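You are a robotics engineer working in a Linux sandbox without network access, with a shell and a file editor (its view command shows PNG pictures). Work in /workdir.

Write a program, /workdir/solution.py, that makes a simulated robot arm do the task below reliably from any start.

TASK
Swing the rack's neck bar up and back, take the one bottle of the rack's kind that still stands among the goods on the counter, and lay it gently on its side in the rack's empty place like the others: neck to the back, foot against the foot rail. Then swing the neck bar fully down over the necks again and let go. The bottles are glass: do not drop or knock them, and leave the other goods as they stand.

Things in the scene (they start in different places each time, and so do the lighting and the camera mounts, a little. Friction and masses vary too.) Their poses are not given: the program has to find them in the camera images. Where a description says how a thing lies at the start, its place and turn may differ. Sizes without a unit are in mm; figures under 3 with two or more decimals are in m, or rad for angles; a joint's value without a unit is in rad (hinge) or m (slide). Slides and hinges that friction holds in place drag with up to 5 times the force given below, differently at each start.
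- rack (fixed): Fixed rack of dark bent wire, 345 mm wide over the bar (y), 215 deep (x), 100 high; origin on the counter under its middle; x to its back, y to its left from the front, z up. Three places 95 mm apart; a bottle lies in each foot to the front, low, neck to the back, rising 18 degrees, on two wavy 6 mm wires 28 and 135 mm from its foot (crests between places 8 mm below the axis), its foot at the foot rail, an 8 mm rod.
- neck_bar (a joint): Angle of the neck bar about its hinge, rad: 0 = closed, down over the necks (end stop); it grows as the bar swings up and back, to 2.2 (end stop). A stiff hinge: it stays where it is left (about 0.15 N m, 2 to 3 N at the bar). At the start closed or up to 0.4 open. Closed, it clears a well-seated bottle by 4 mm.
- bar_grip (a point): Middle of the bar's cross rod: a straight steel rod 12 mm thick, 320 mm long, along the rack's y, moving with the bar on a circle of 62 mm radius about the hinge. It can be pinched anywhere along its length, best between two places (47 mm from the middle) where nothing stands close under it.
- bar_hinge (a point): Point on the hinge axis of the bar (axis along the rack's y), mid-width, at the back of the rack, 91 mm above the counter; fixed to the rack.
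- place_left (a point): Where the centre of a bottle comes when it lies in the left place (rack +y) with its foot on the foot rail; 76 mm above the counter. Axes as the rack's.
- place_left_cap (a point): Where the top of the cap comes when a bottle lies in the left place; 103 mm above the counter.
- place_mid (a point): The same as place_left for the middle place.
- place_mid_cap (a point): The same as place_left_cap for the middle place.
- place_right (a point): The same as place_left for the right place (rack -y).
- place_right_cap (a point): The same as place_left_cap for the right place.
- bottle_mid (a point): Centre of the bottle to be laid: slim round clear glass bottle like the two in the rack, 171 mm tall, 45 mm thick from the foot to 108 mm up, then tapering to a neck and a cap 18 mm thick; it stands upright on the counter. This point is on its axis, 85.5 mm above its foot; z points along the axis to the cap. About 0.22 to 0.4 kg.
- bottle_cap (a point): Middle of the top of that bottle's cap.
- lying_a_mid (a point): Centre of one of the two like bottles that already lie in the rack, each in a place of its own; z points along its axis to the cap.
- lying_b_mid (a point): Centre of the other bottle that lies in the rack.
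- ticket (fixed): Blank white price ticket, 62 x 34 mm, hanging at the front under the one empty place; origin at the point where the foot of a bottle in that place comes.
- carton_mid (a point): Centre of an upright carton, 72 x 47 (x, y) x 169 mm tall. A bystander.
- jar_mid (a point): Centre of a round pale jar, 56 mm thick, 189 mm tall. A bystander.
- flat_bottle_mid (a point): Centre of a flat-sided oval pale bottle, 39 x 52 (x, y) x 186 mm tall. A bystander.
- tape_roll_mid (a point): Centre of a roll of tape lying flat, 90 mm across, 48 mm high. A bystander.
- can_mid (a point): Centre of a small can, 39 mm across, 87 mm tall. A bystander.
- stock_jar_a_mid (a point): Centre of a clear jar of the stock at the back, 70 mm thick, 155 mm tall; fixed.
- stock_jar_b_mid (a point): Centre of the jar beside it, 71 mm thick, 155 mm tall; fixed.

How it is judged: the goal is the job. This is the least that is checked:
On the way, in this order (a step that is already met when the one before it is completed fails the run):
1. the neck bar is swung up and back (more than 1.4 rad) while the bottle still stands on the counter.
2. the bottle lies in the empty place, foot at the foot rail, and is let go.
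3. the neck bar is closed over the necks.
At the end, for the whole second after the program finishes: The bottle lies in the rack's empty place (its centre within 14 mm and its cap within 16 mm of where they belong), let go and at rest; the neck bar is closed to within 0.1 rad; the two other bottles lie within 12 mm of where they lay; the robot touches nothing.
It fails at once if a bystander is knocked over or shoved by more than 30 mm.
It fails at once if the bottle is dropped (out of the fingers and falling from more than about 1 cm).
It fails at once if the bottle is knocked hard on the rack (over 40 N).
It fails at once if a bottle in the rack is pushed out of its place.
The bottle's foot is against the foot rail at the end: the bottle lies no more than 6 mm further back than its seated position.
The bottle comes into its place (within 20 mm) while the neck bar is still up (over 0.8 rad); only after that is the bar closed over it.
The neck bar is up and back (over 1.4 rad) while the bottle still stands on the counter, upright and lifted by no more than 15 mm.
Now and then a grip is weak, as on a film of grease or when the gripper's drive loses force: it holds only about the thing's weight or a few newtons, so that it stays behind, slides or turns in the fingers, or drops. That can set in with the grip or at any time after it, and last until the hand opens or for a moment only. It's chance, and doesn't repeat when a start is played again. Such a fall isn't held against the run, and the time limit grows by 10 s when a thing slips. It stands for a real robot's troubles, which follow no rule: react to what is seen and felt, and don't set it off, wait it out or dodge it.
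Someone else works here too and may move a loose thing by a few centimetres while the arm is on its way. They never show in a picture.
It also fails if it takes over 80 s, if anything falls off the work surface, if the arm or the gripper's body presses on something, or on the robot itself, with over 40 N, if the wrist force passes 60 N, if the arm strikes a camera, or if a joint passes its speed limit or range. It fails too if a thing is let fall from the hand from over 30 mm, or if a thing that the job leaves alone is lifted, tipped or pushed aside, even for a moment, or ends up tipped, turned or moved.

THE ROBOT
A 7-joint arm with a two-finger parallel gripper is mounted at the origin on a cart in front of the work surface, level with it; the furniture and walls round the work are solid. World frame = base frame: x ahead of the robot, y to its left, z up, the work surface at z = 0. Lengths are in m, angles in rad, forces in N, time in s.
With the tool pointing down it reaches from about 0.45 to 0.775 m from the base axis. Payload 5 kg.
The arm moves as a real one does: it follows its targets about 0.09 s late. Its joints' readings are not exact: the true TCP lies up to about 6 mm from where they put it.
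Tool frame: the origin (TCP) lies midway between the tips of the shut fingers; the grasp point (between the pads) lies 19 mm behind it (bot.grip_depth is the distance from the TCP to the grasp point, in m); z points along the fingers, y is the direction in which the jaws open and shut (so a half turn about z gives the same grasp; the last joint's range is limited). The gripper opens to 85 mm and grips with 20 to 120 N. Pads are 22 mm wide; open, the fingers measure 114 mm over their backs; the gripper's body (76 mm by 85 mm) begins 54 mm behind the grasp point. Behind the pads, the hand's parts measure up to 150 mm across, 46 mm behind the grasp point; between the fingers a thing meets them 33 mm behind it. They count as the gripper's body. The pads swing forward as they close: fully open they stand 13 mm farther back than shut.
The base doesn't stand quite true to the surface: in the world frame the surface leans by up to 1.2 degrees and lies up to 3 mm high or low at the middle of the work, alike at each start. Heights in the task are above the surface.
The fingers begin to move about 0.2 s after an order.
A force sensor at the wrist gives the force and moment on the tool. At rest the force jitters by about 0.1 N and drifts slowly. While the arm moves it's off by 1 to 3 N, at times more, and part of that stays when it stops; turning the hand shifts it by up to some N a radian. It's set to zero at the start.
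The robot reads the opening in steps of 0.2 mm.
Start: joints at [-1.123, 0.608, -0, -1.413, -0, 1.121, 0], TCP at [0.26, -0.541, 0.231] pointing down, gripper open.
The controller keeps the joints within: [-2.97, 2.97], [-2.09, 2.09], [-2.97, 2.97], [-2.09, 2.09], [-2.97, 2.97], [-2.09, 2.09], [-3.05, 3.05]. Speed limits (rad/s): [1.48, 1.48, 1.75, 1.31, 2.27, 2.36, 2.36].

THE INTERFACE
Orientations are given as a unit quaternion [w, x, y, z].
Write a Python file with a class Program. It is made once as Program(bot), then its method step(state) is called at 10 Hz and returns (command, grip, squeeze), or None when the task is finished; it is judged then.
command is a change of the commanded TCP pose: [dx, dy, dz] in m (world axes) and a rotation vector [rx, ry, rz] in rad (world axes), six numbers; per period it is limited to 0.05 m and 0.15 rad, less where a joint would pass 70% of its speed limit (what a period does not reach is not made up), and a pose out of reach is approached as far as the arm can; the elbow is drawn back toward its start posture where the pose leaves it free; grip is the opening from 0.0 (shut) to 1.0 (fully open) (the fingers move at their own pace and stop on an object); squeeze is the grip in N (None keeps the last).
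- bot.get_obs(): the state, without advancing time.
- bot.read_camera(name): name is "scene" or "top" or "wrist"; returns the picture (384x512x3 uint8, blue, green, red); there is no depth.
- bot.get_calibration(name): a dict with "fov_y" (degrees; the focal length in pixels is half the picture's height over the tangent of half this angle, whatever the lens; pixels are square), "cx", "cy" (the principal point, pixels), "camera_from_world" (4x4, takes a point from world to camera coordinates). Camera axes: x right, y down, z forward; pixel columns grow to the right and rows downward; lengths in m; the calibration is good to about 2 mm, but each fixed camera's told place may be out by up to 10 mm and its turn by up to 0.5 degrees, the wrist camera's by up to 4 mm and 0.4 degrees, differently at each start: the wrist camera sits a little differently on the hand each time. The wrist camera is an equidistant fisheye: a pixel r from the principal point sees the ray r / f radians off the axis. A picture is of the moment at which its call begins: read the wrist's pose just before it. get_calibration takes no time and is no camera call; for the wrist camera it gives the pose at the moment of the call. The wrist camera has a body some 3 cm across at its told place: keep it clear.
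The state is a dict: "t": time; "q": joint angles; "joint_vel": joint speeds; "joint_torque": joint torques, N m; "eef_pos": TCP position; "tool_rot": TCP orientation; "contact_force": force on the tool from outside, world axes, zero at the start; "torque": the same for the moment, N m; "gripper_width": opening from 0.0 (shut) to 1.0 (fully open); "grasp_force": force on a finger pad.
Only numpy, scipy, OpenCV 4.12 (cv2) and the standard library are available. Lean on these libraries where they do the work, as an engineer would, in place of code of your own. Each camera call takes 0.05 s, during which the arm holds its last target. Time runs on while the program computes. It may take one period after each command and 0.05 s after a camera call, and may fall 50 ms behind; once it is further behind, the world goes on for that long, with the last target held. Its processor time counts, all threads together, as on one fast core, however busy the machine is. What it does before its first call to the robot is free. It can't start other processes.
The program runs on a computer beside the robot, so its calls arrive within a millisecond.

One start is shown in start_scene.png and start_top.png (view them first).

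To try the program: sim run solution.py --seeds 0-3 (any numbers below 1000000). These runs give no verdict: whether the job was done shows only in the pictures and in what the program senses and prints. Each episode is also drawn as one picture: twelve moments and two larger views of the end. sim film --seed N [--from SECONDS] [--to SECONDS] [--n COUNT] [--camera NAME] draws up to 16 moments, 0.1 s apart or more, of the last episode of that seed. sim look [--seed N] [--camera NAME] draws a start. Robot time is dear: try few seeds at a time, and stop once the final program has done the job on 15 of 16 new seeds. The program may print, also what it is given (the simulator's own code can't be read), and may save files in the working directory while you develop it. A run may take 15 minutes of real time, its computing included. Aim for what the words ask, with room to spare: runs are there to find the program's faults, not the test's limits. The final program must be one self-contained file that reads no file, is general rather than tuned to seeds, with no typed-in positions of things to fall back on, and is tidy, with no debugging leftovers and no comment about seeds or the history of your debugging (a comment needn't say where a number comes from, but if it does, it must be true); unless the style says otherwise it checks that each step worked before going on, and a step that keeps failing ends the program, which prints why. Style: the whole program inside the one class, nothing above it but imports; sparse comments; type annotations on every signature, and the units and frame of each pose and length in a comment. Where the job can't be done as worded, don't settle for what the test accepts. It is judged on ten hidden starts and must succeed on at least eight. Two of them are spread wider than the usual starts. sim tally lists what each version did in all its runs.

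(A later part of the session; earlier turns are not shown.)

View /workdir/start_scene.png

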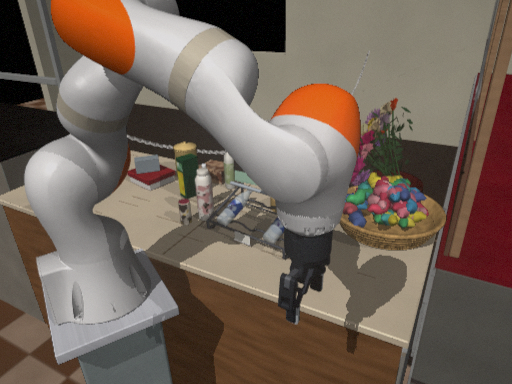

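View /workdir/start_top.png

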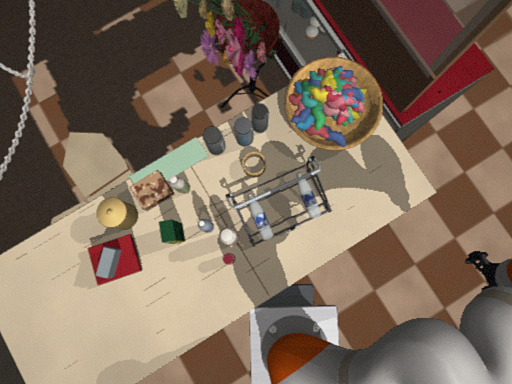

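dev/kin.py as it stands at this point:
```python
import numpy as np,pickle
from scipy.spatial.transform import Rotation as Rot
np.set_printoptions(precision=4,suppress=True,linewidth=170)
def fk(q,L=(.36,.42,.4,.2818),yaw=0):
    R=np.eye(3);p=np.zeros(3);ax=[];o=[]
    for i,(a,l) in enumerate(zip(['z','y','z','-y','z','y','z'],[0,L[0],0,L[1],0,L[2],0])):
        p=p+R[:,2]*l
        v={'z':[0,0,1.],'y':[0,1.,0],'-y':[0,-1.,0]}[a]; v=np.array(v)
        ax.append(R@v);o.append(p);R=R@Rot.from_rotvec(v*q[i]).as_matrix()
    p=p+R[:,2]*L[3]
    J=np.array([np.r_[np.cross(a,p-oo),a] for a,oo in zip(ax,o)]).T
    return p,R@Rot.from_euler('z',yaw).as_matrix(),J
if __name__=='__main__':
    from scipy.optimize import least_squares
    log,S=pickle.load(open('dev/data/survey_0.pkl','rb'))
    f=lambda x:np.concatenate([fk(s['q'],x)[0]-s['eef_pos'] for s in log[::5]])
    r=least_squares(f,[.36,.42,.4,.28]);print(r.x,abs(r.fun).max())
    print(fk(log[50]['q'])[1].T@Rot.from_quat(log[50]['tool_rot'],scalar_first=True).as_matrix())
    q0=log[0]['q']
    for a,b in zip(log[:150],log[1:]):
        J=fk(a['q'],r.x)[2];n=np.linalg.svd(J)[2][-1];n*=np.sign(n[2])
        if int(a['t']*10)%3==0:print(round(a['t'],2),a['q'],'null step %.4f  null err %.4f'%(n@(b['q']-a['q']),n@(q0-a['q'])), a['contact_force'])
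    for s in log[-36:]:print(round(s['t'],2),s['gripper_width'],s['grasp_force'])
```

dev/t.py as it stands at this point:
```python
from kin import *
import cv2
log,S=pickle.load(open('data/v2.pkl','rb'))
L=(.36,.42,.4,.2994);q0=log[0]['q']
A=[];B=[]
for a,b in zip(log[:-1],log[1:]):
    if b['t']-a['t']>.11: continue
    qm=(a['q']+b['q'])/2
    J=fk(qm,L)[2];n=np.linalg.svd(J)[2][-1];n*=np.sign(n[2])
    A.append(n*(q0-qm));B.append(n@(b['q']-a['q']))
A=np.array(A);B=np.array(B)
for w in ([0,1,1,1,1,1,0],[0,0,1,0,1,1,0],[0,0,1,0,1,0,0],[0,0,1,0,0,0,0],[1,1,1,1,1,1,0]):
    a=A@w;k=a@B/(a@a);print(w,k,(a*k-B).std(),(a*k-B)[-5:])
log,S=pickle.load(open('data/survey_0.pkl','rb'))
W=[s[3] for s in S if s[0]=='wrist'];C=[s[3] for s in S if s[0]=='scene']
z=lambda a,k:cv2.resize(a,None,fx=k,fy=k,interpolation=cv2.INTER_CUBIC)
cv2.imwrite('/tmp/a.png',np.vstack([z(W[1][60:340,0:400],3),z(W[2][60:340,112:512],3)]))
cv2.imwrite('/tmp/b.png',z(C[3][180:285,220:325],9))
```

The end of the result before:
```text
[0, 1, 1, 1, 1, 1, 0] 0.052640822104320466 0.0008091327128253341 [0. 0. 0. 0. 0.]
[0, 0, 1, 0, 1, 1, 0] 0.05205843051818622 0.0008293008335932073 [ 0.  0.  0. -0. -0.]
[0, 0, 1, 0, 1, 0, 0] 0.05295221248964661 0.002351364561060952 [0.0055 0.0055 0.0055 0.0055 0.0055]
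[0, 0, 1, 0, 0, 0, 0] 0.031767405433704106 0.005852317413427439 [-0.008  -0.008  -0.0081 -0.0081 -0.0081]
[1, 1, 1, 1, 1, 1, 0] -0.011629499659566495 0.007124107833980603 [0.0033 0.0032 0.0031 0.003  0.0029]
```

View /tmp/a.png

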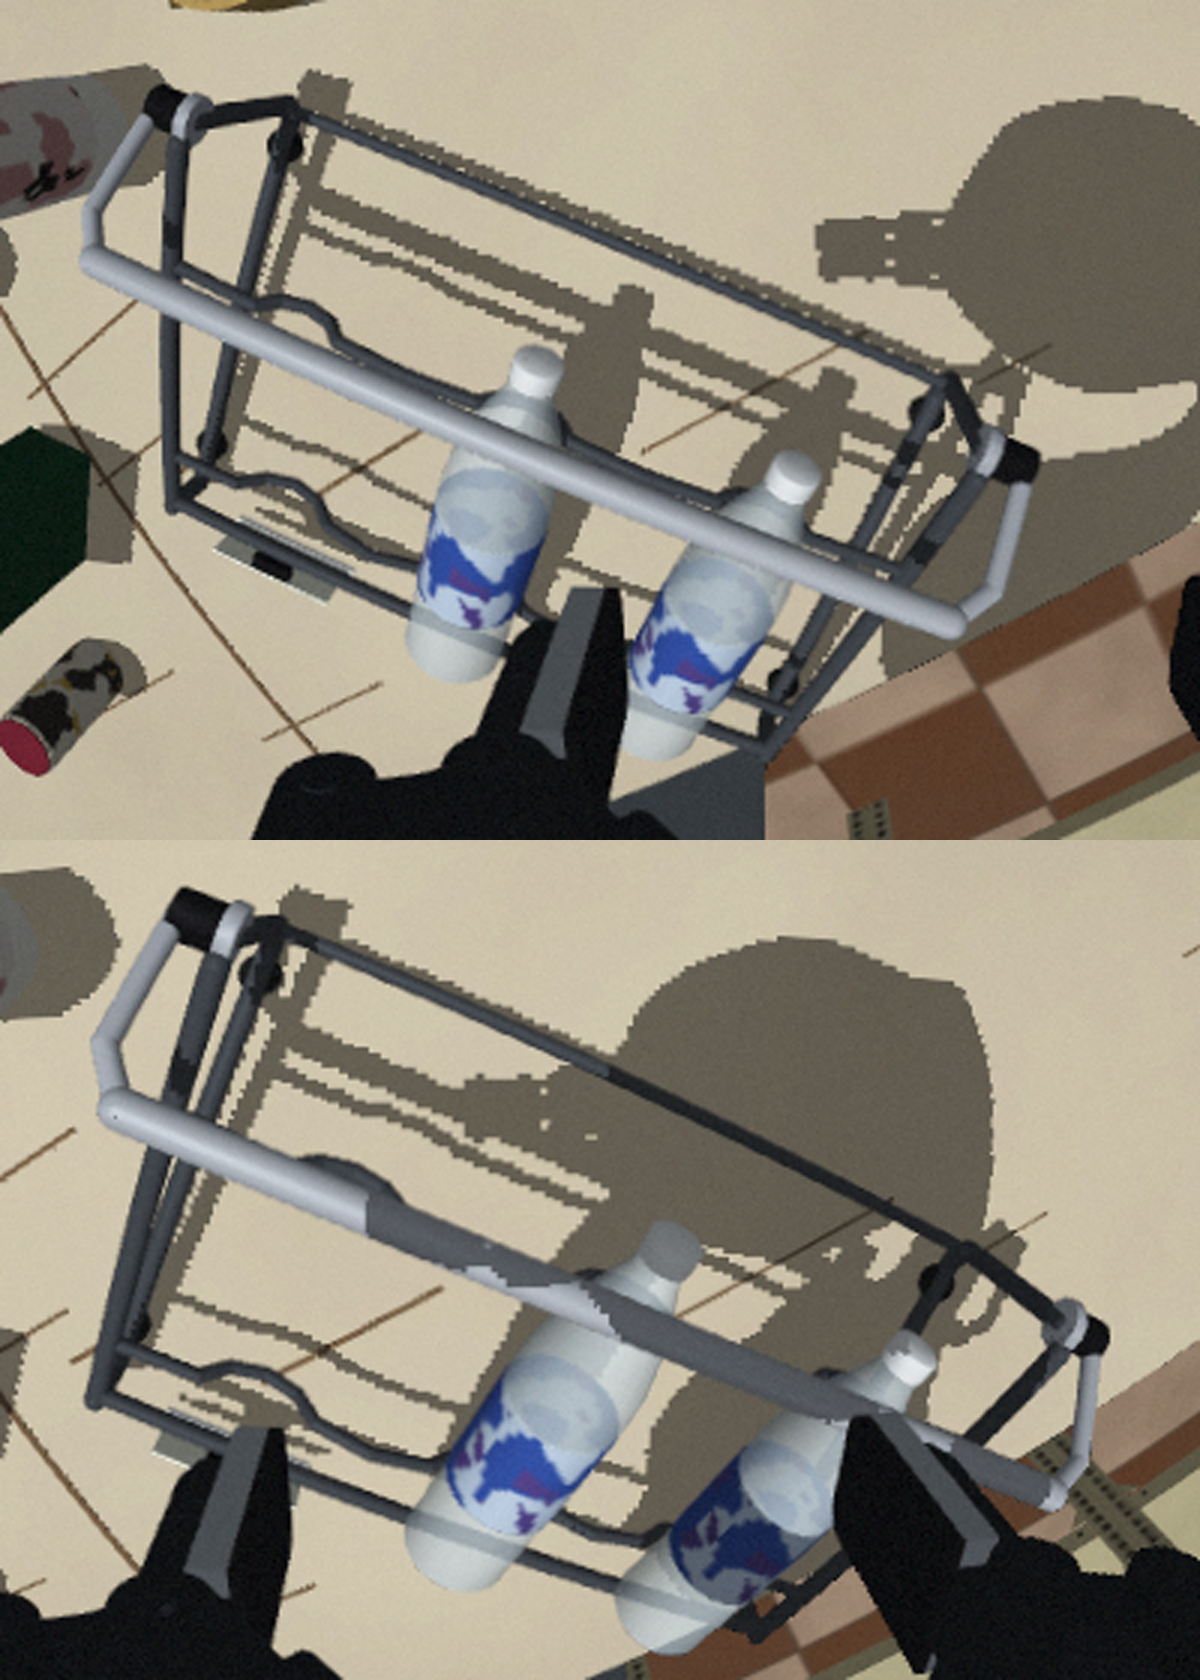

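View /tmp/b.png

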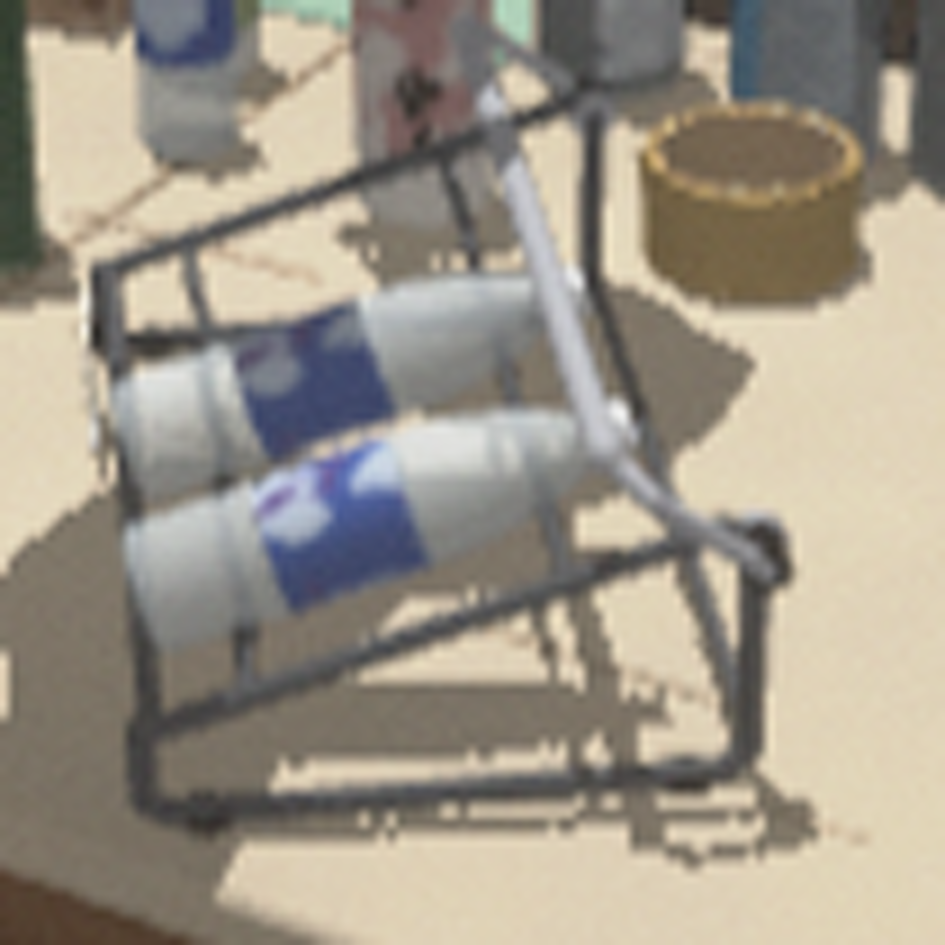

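```bash
cd /workdir/dev; cat > t.py <<'E'
from kin import *
log,S=pickle.load(open('data/survey_0.pkl','rb'))
W=[s for s in S if s[0]=='wrist']
def ray(c,u,v):
    f=192/np.tan(np.radians(c['fov_y']/2));d=np.array([u-c['cx'],v-c['cy']])/f;r=np.linalg.norm(d)
    T=np.linalg.inv(c['camera_from_world']);return T[:3,3],T[:3,:3]@np.r_[d/r*np.sin(r),np.cos(r)]
P=dict(bl=((290,105),(277,928)),br=((948,380),(968,1252)),fl=((175,505),(97,1397)),fr=((768,748),(757,1632)),hl=((192,117),(232,930)),hr=((990,452),(1065,1325)),barl=((93,260),(115,1105)),barr=((952,623),(1050,1497)),capm=((538,362),(670,1245)),capr=((795,470),(912,1350)),w1=((180,460),(122,1350)),kl=((93,212),(100,1045)),kr=((997,592),(1082,1462)))
X={}
for k,(a,b) in P.items():
    R=[ray(W[1][2],a[0]/3-.5,a[1]/3+60-.5),ray(W[2][2],b[0]/3+112-.5,(b[1]-840)/3+60-.5)]
    M=[np.eye(3)-np.outer(d,d) for o,d in R];x=np.linalg.solve(sum(M),sum(m@o for m,(o,d) in zip(M,R)));X[k]=x
    print(k,x,np.linalg.norm(M[0]@(x-R[0][0])).round(4))
y=X['bl']-X['br'];y/=np.linalg.norm(y);x=np.cross(y,[0,0,1]);x/=np.linalg.norm(x);z=np.cross(x,y);o=(X['bl']+X['br']+X['fl']+X['fr'])/4;o[2]=0
print(o,np.arctan2(x[1],x[0]),y)
for k in X:print(k,(np.array([x,y,z])@(X[k]-o)*1000).round(1))
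E
python3 t.py
```

```text
bl [0.6227 0.0785 0.0169] 0.0004
br [ 0.4987 -0.2031  0.0182] 0.0006
fl [0.4444 0.1569 0.0399] 0.0005
fr [ 0.32   -0.126   0.0376] 0.0007
hl [0.6238 0.0783 0.0982] 0.0
hr [ 0.4963 -0.2067  0.0927] 0.0001
barl [0.5804 0.1041 0.134 ] 0.0004
barr [ 0.4487 -0.19    0.131 ] 0.0001
capm [ 0.5317 -0.0494  0.1012] 0.0007
capr [ 0.4939 -0.1368  0.1024] 0.0001
w1 [0.473  0.1381 0.0539] 0.0002
kl [0.5951 0.1114 0.1215] 0.0001
kr [ 0.4565 -0.2065  0.1236] 0.0001
[ 0.4715 -0.0234  0.    ] -0.4145138234968344 [ 0.4027  0.9153 -0.0041]
bl [ 97.3 154.2  17.6]
br [  97.3 -153.6   17.6]
fl [-97.4 154.   40.5]
fr [ -97.3 -155.1   37. ]
hl [ 98.4 154.1  98.8]
hr [  96.5 -158.1   92.1]
barl [ 48.4 160.  134.7]
barr [  46.2 -162.2  130.3]
capm [ 65.6   0.  101.2]
capr [ 66.2 -95.1 102. ]
w1 [-63.6 148.3  54.5]
kl [ 58.8 172.7 122.2]
kr [  60.1 -174.1  122.9]
```

```bash
cd /workdir/dev; cat > t.py <<'E'
from kin import *
import cv2
W=[]
for k in range(1,9):
    log,S=pickle.load(open(f'data/v{k}.pkl','rb'))
    row=[]
    for s in (S[0],S[2],S[5],S[6]):
        a=cv2.GaussianBlur(s[3].astype(np.float32),(0,0),.8)
        if s[0]=='top': a=cv2.resize(a[90:282,110:366],None,fx=2,fy=2)
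        b,g,r=cv2.split(a)
        w=(r+g-2*b)/(r+g+b+30)
        row.append(cv2.resize(cv2.applyColorMap(np.clip((w+.1)*600,0,255).astype(np.uint8),cv2.COLORMAP_TURBO),None,fx=.8,fy=.8,interpolation=cv2.INTER_AREA))
    W.append(np.hstack(row))
cv2.imwrite('/tmp/a.png',np.vstack([W[i] for i in (0,2,3,4,7)]))
E
python3 t.py
```

View /tmp/a.png

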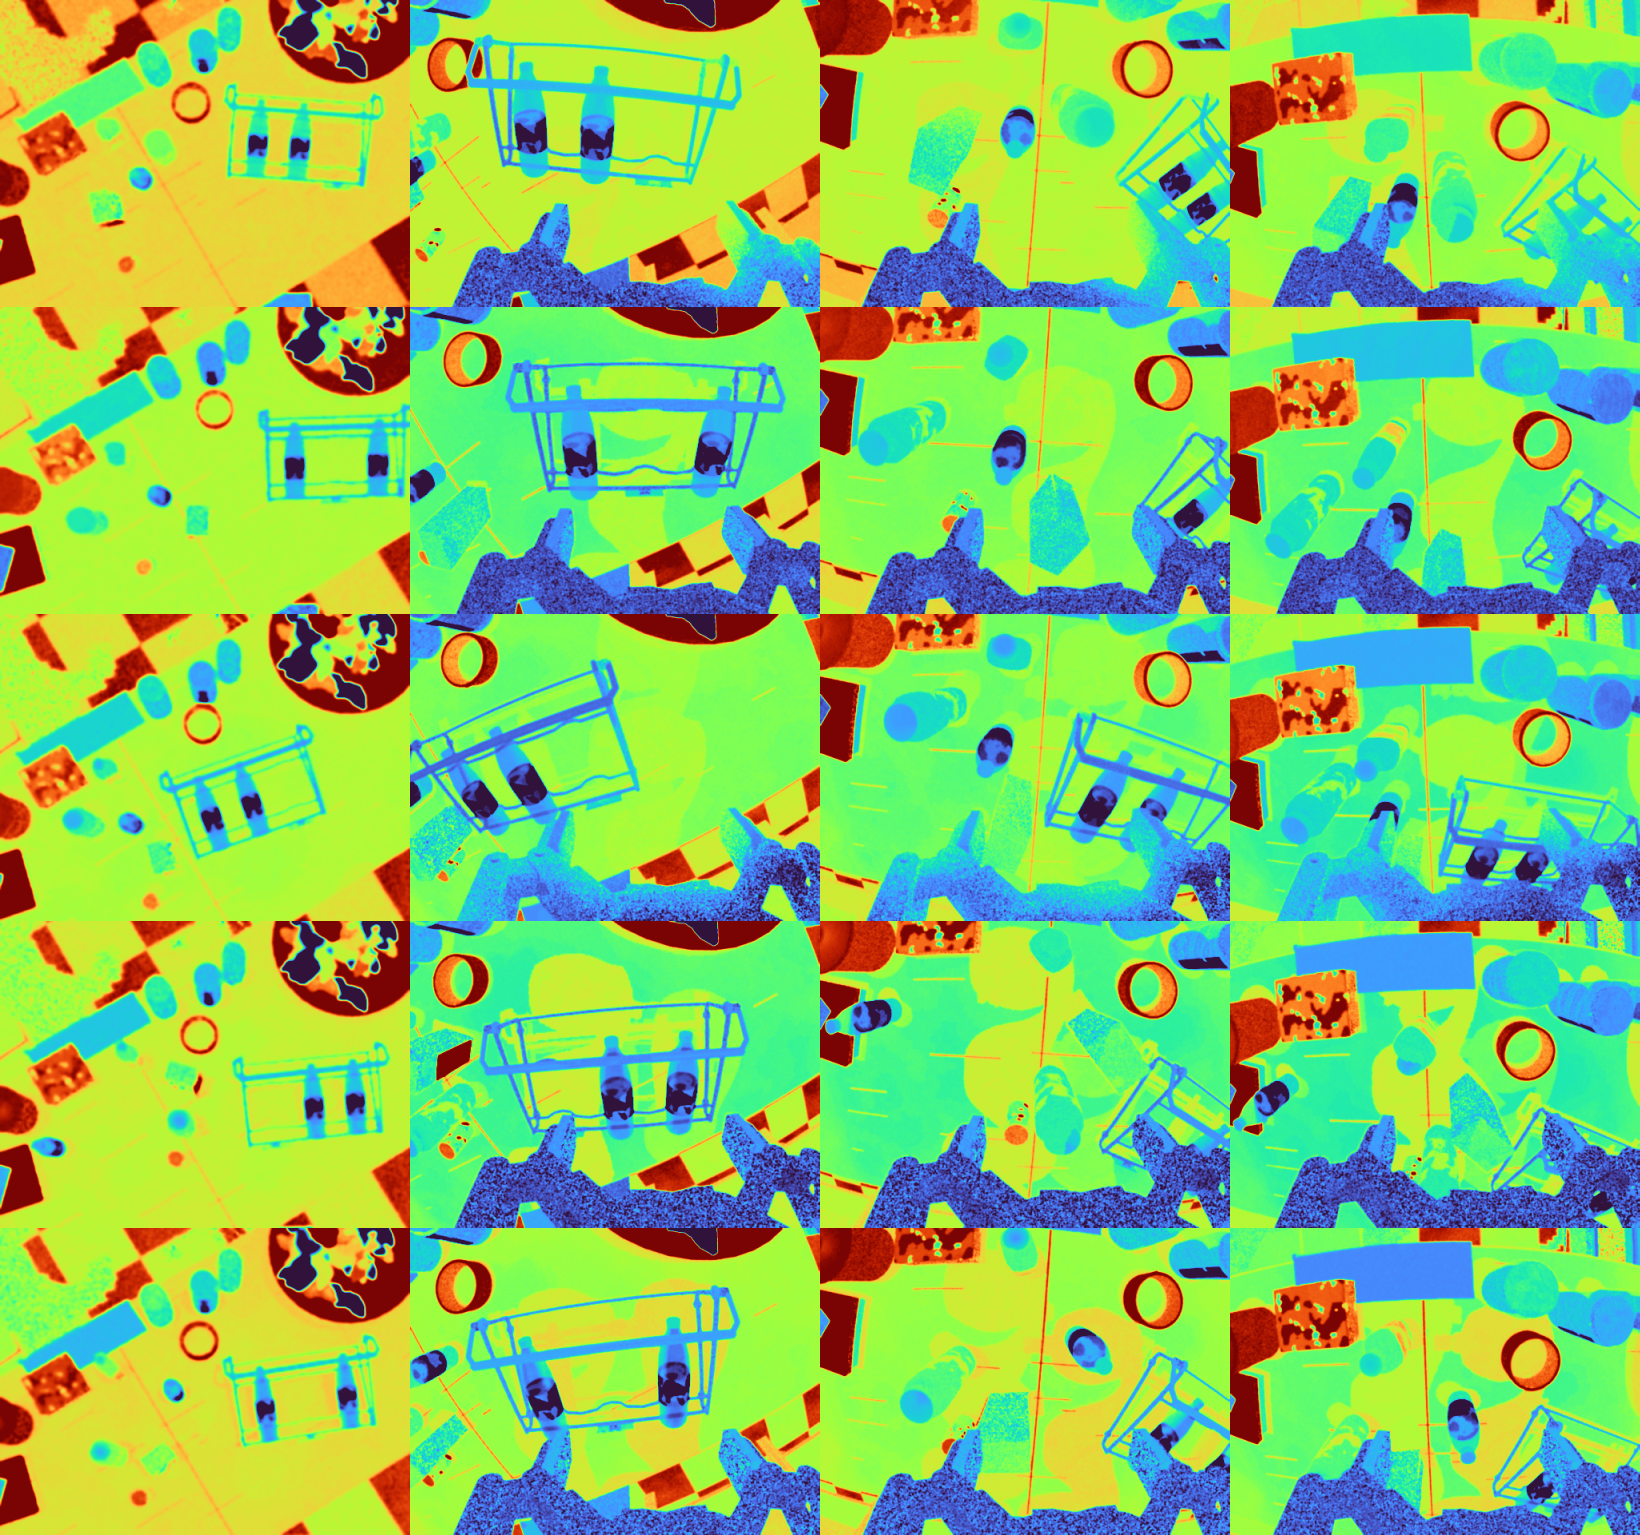

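```bash
cd /workdir/dev; cat > t.py <<'E'
from kin import *
import cv2
W=[]
for k in (1,2,3,6):
    log,S=pickle.load(open(f'data/v{k}.pkl','rb'))
    n,o,c,im=S[5]
    R=Rot.from_quat(o['tool_rot'],scalar_first=True)
    def pr(P):
        X=(R.apply(P)+o['eef_pos'])@np.array(c['camera_from_world'])[:3,:3].T+np.array(c['camera_from_world'])[:3,3]
        r=np.hypot(X[:,0],X[:,1]);f=192/np.tan(np.radians(c['fov_y']/2))
        return X[:,:2]/r[:,None]*np.arctan2(r,X[:,2])[:,None]*f+[c['cx'],c['cy']]
    z=cv2.resize((255*(im/255.)**.6).astype(np.uint8),None,fx=4,fy=4,interpolation=cv2.INTER_CUBIC)
    for s in(1,-1):
        for y in(.0425,.05):
            P=np.array([[.011,s*y,-.05],[.011,s*y,-.013],[-.011,s*y,-.013],[-.011,s*y,-.05]])
            cv2.polylines(z,[((pr(P)+.5)*4).astype(np.int32)],True,(0,0,255) if y<.045 else (0,255,0),1)
    W.append(z[225*4:384*4,60*4:512*4])
cv2.imwrite('/tmp/a.png',np.vstack(W[:3]))
E
python3 t.py
```

View /tmp/a.png

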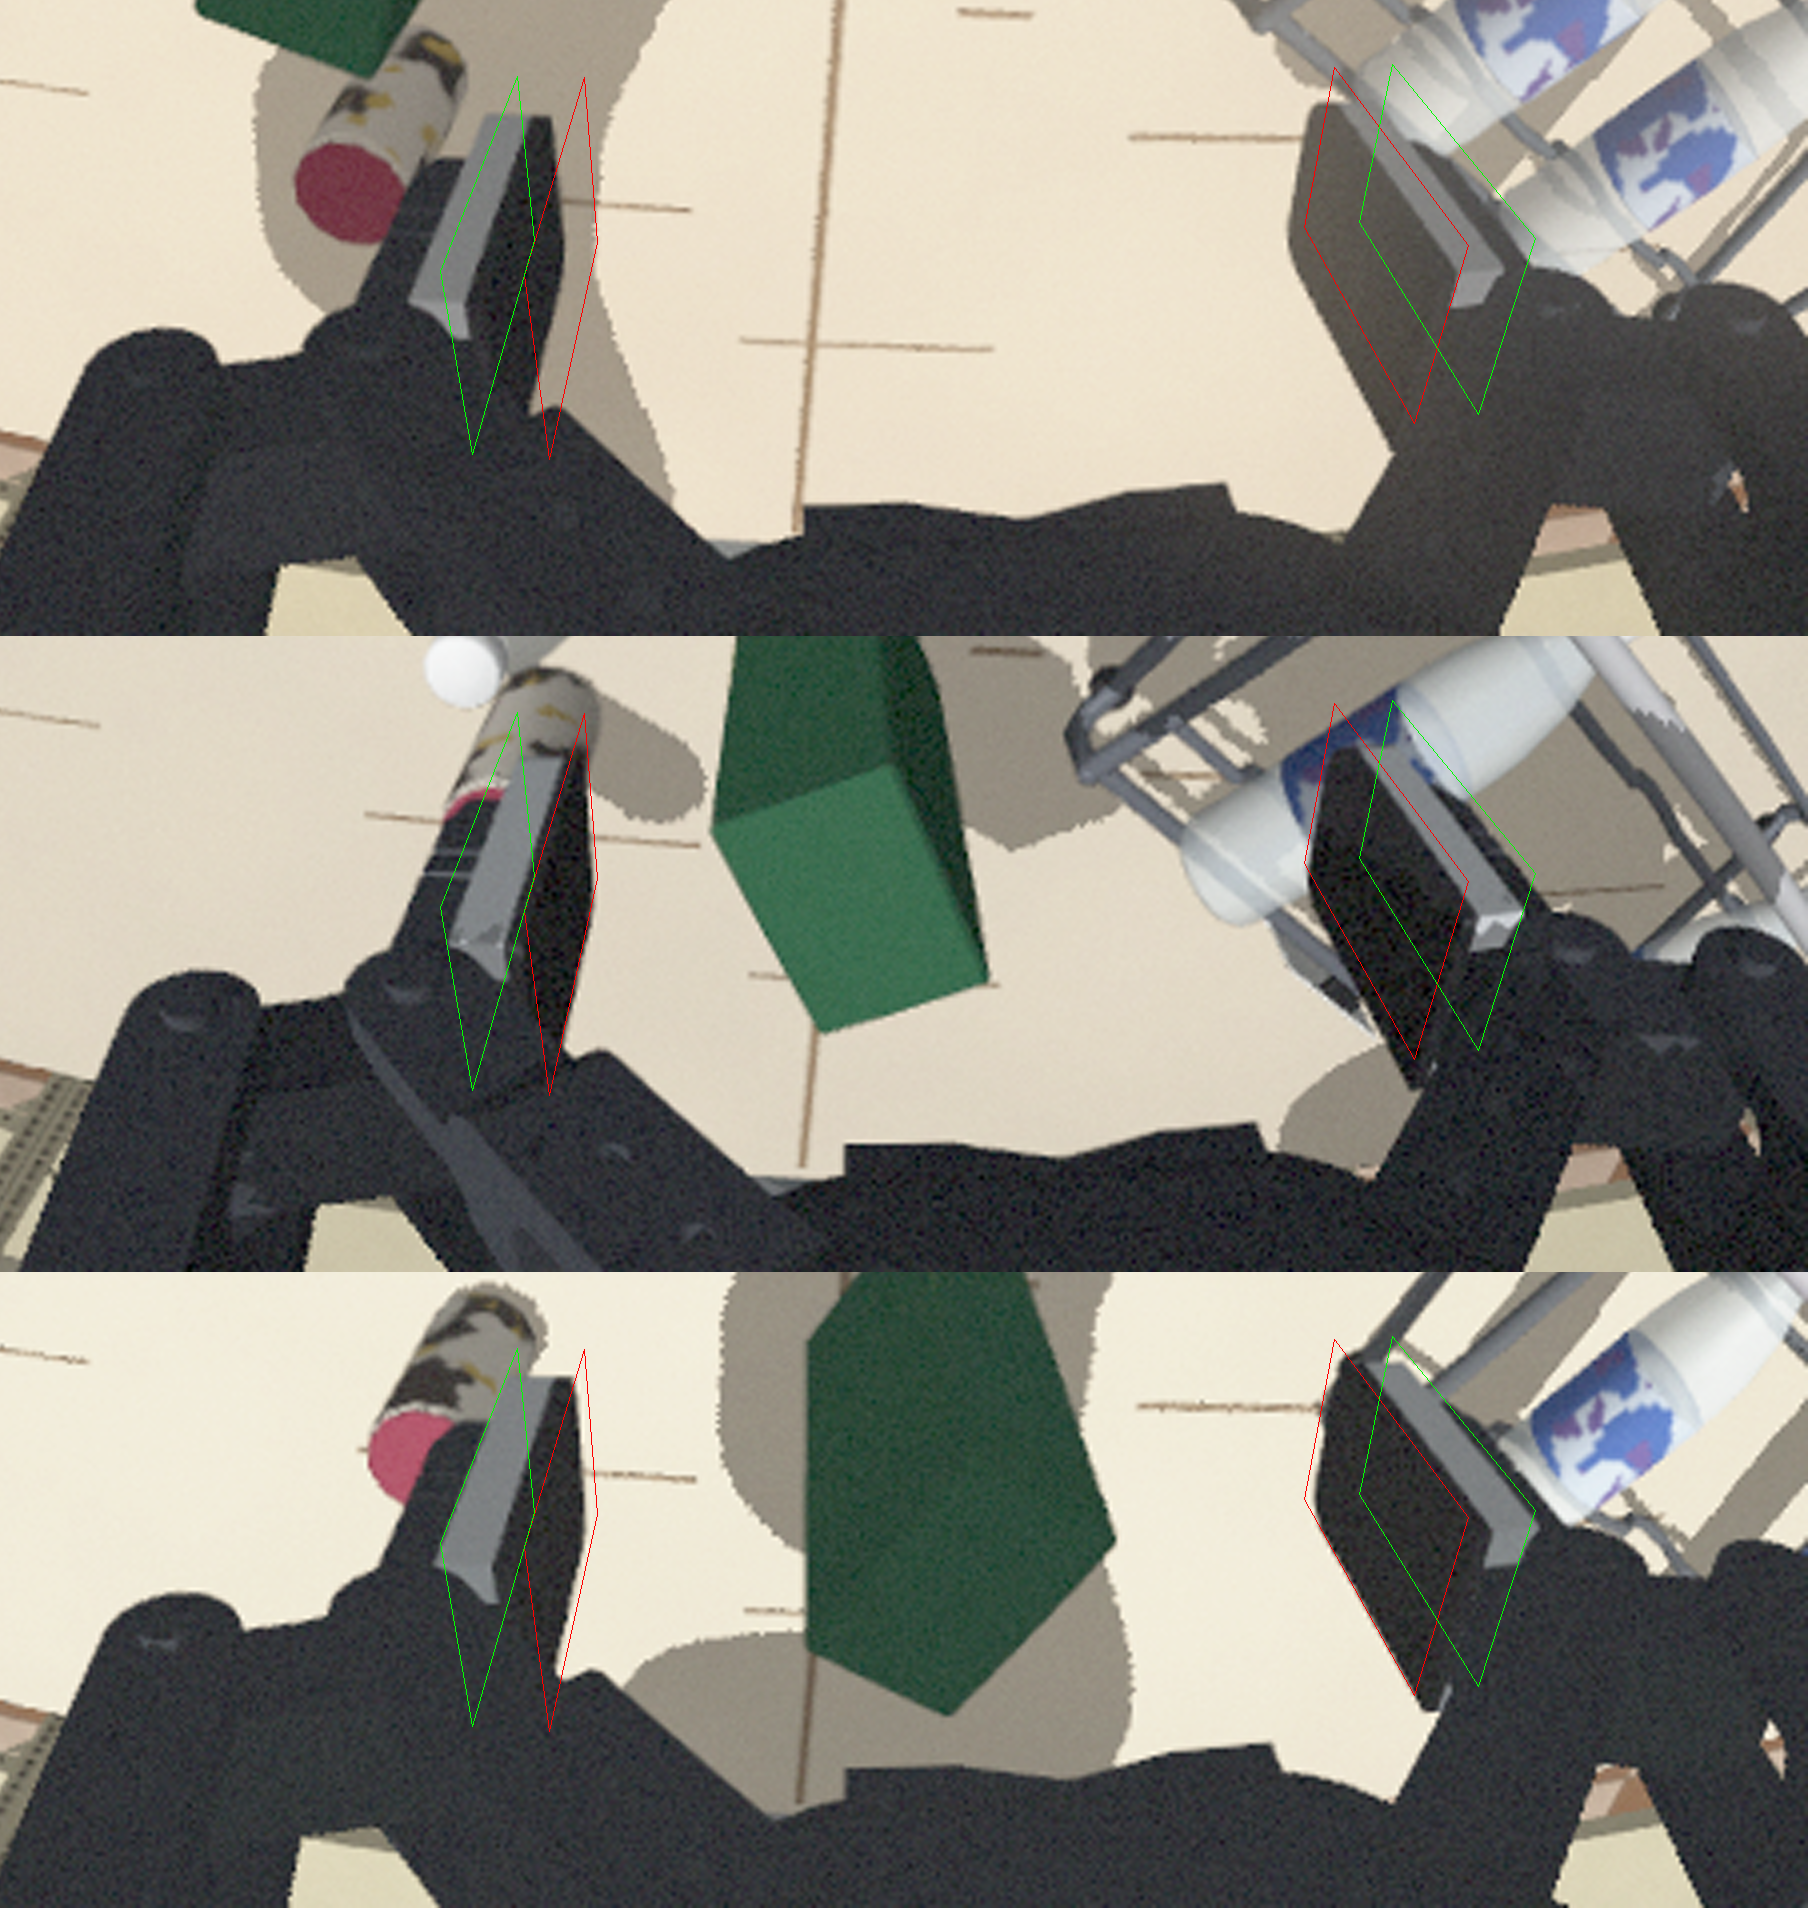

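```bash
cd /workdir/dev; cat > vis.py <<'E'
import numpy as np,cv2,pickle
from types import SimpleNamespace as NS
from scipy.spatial.transform import Rotation as Rot
from scipy.optimize import least_squares
from scipy.ndimage import map_coordinates
np.set_printoptions(precision=4,suppress=True,linewidth=170)
def mkview(s,fix=np.zeros(3)):
    n,o,c,im=s
    a=cv2.GaussianBlur(im.astype(np.float32),(0,0),.7);b,g,r=cv2.split(a);L=b+g+r+30
    T=np.linalg.inv(c['camera_from_world']);Rt=Rot.from_quat(o['tool_rot'],scalar_first=True).as_matrix()
    return NS(im=im,F=(r+g-2*b)/L+.05*np.log(L),R=T[:3,:3],eye=T[:3,3]+(Rt@fix if n=='wrist' else 0),f=192/np.tan(np.radians(c['fov_y']/2)),c=np.array([c['cx'],c['cy']]),fish=n=='wrist',Rt=Rt,pt=np.array(o['eef_pos']))
def proj(v,P):
    X=(P-v.eye)@v.R
    if not v.fish:return X[...,:2]/X[...,2:]*v.f+v.c
    r=np.hypot(X[...,0],X[...,1])+1e-12
    return X[...,:2]*(np.arctan2(r,X[...,2])/r*v.f)[...,None]+v.c
def ray(v,uv):
    d=(np.array(uv)-v.c)/v.f;r=np.linalg.norm(d)
    return v.R@(np.r_[d/r*np.sin(r),np.cos(r)] if v.fish else np.r_[d,1])
def samp(I,uv): return map_coordinates(I,[uv[...,1],uv[...,0]],order=1,cval=np.nan)
def search(v,P,N,rad,reach):
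    uv=proj(v,P);n=(proj(v,P+N*1e-3)-uv);sc=np.linalg.norm(n,axis=1);n/=sc[:,None];h=rad*sc*1e3
    s=np.arange(-reach,reach+.01,.25);t=n[:,::-1]*[1,-1]
    def grad(off):
        q=uv[:,None]+n[:,None]*(s[None]+off[:,None])[...,None]
        return sum(samp(v.F,q+(n+k*t)[:,None])-samp(v.F,q+(k*t-n)[:,None]) for k in(-1.5,0,1.5))/3
    a=grad(h);b=np.where(h[:,None]>0,-grad(-h),a)
    S=np.nan_to_num(np.sqrt(np.clip(a,0,None)*np.clip(b,0,None)))
    k=(S*(1-.3*(s/reach)**2)).argmax(1);st=S.max(1)
    return uv+n*s[k][:,None],n,st
def segs(v,S,step):
    P=[];T=[];r=[]
    for a,b,rad,n in S:
        a=np.array(a,float);b=np.array(b,float);u=(np.arange(n)+.5)/n
        P.append(a+(b-a)*u[:,None]);T.append(np.tile(b-a,(n,1)));r+= [rad]*n
    return np.vstack(P),np.vstack(T),np.array(r)
def draw(v,P,tg=None,k=2,ok=None):
    z=cv2.resize(v.im,None,fx=k,fy=k,interpolation=cv2.INTER_CUBIC)
    for p in proj(v,P):cv2.circle(z,tuple(((p+.5)*k).astype(int)),1,(0,0,255),-1)
    if tg is not None:
        for p in tg[ok]:cv2.circle(z,tuple(((p+.5)*k).astype(int)),1,(0,255,0),-1)
    return z
E
cat > hand.py <<'E'
from vis import *
v=mkview(pickle.load(open('data/v3.pkl','rb'))[1][5])
# pixel segments (dark side to the right of travel), tool z of each end
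raw=[((530,1378,-13),(570,1378,-13),3),((575,1392,-13),(585,1500,-13),7),((584,1530,-16),(559,1660,-46),7),((615,1683,-58),(760,1808,-85),7),
((1316,1485,-13),(1340,1368,-13),7),((1418,1697,-46),(1324,1528,-16),8),((1404,1795,-72),(1438,1728,-58),4),((855,1768,-85),(955,1765,-85),4),((1170,1755,-85),(1262,1745,-85),4),((252,1632,-58),(320,1620,-58),4),((1652,1577,-58),(1693,1577,-58),3)]
def bp(u,w,z):
    d=v.Rt.T@ray(v,[u/4+60-.5,(w-1272)/4+225-.5]);e=v.Rt.T@(v.eye-v.pt);return e+d*(z/1e3-e[2])/d[2]
S=[(bp(*a),bp(*b),0,n) for a,b,n in raw]
def fit(s,S):
    v=mkview(s);P,T,r=segs(v,S,0);P=P@v.Rt.T+v.pt;T=T@v.Rt.T;N=np.cross(T,P-v.eye);N/=np.linalg.norm(N,axis=1)[:,None]
    x=np.zeros(3)
    for reach in(18,8,3,2):
        tg,n,st=search(v,P-v.Rt@x,N,r,reach);ok=st>.04
        f=lambda x:((proj(v,P-v.Rt@x)-tg)*n).sum(1)[ok]
        R=least_squares(f,x,loss='cauchy',f_scale=reach/5,x_scale=1e-3);x=R.x
    return x,np.mean(abs(R.fun)<1)*ok.mean(),draw(v,P-v.Rt@x,tg,2,ok)
if __name__=='__main__':
    X=[]
    for k in range(1,9):
        sh=pickle.load(open(f'data/v{k}.pkl','rb'))[1]
        r=[fit(s,S) for s in sh[1:7]];print(k,' '.join('%s %.2f'%((a[0]*1e3).round(1),a[1]) for a in r))
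    for k in range(24):
        x,q,im=fit(pickle.load(open(f'data/s{k}.pkl','rb'))[2],S);X.append(x);print(k,(x*1e3).round(1),round(q,2))
    print(np.mean(X,0),np.std(X,0));cv2.imwrite('/tmp/a.png',im)
    for a,b,_,n in S:print((a*1e3).round(1),(b*1e3).round(1))
E
python3 hand.py
```

```text
1 [ 2.1  2.9 -1.3] 0.79 [ 1.9  3.1 -0.9] 0.79 [ 1.7  3.2 -0.5] 0.83 [ 2.   3.2 -0.8] 0.78 [ 1.9  3.1 -0.7] 0.91 [ 1.8  3.1 -0.8] 0.69
2 [ 3.4 -0.1 -2. ] 0.78 [ 3.1  0.1 -1.7] 0.83 [ 2.8  0.1 -1.4] 0.88 [ 3.2 -0.1 -1.8] 0.74 [ 3.3  0.1 -1.8] 0.79 [ 3.3  0.  -1.9] 0.79
3 [-0.1  0.1  0.2] 1.00 [-0.2  0.2  0.3] 1.00 [-0.4  0.2  0.6] 0.95 [-0.3  0.2  0.5] 0.98 [-0.2  0.2  0.4] 0.98 [-0.   0.1  0.2] 0.84
4 [-0.4  0.1 -4.8] 0.71 [-0.4  0.2 -4.3] 0.81 [-0.6  0.2 -4.3] 0.84 [-0.6  0.2 -4. ] 0.60 [-0.6  0.1 -3.9] 0.71 [-0.5  0.1 -4.7] 0.59
5 [-2.4 -0.7 -2.5] 0.76 [-2.5 -0.7 -2.3] 0.71 [-2.8 -0.6 -1.9] 0.59 [-2.8 -0.7 -2.2] 0.71 [-2.7 -0.7 -2.6] 0.72 [-2.4 -0.6 -2.4] 0.74
6 [-0.1 -1.   1.6] 0.91 [-0.1 -0.9  1.8] 0.90 [-0.2 -0.9  2. ] 0.95 [-0.2 -0.9  2.1] 0.83 [ 0.1 -1.   1.6] 0.86 [ 0.  -1.   1.7] 0.91
7 [ 0.2  1.3 -0.6] 0.88 [-0.1  1.4  0. ] 0.83 [-0.2  1.5  0.2] 0.91 [-0.2  1.4  0.1] 0.81 [-0.   1.5 -0.1] 0.81 [ 0.5  1.4 -0.7] 0.67
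8 [ 1.6  1.7 -0.9] 0.74 [ 1.2  2.  -0.5] 0.81 [0.9 2.  0. ] 0.71 [ 1.1  1.9 -0.4] 0.76 [0.8 2.  0. ] 0.79 [ 1.3  1.9 -0.5] 0.76
0 [ 2.2 -1.1 -0.3] 0.95
1 [ 2.1  2.9 -1.2] 0.79
2 [ 3.5 -0.1 -2.1] 0.81
3 [-0.1  0.1  0.1] 1.0
4 [-0.4  0.1 -4.8] 0.71
5 [-2.3 -0.7 -2.6] 0.71
6 [-0.  -1.   1.7] 0.88
7 [ 0.3  1.3 -0.6] 0.83
8 [ 1.5  1.7 -0.9] 0.76
9 [ 0.2 -1.3 -0.2] 0.79
10 [ 2.7  2.7 -3.2] 0.91
11 [ 3.6 -0.6 -2.8] 0.72
12 [-1.1  0.5  0.9] 0.97
13 [ 0.3 -1.7  0.7] 0.81
14 [ 2.  -0.6 -0.8] 0.86
15 [-0.1  3.8  0.3] 0.74
16 [2.6 0.9 0.1] 0.81
17 [-1.8  0.9  1. ] 0.83
18 [ 1.8 -0.4  1.6] 0.71
19 [ 1.9  2.3 -1.6] 0.81
20 [ 0.1 -0.  -0.3] 0.9
21 [-1.   0.1 -0.2] 0.76
22 [ 1.6 -0.2 -2.3] 0.91
23 [ 0.7 -0.1  1.9] 0.84
[ 0.0008  0.0004 -0.0007] [0.0016 0.0014 0.0017]
[  7.3 -48.9 -13. ] [  7.4 -44.3 -13. ]
[  5.6 -43.9 -13. ] [ -8.9 -43.8 -13. ]
[-11.1 -43.7 -16. ] [ -5.3 -41.6 -46. ]
[  2.8 -34.3 -58. ] [ 16.7 -21.4 -85. ]
[ -9.   43.7 -13. ] [  7.2  43.8 -13. ]
[-15.1  45.6 -46. ] [-13.4  44.6 -16. ]
[ -1.2  30.2 -72. ] [ -8.  41. -58.]
[ 20.3 -15.8 -85. ] [ 20.4  -9.8 -85. ]
[ 20.1   3.5 -85. ] [ 20.2   9.4 -85. ]
[  5.7 -66.  -58. ] [  7.9 -59.2 -58. ]
[  7.2  60.6 -58. ] [  6.3  66.1 -58. ]
```

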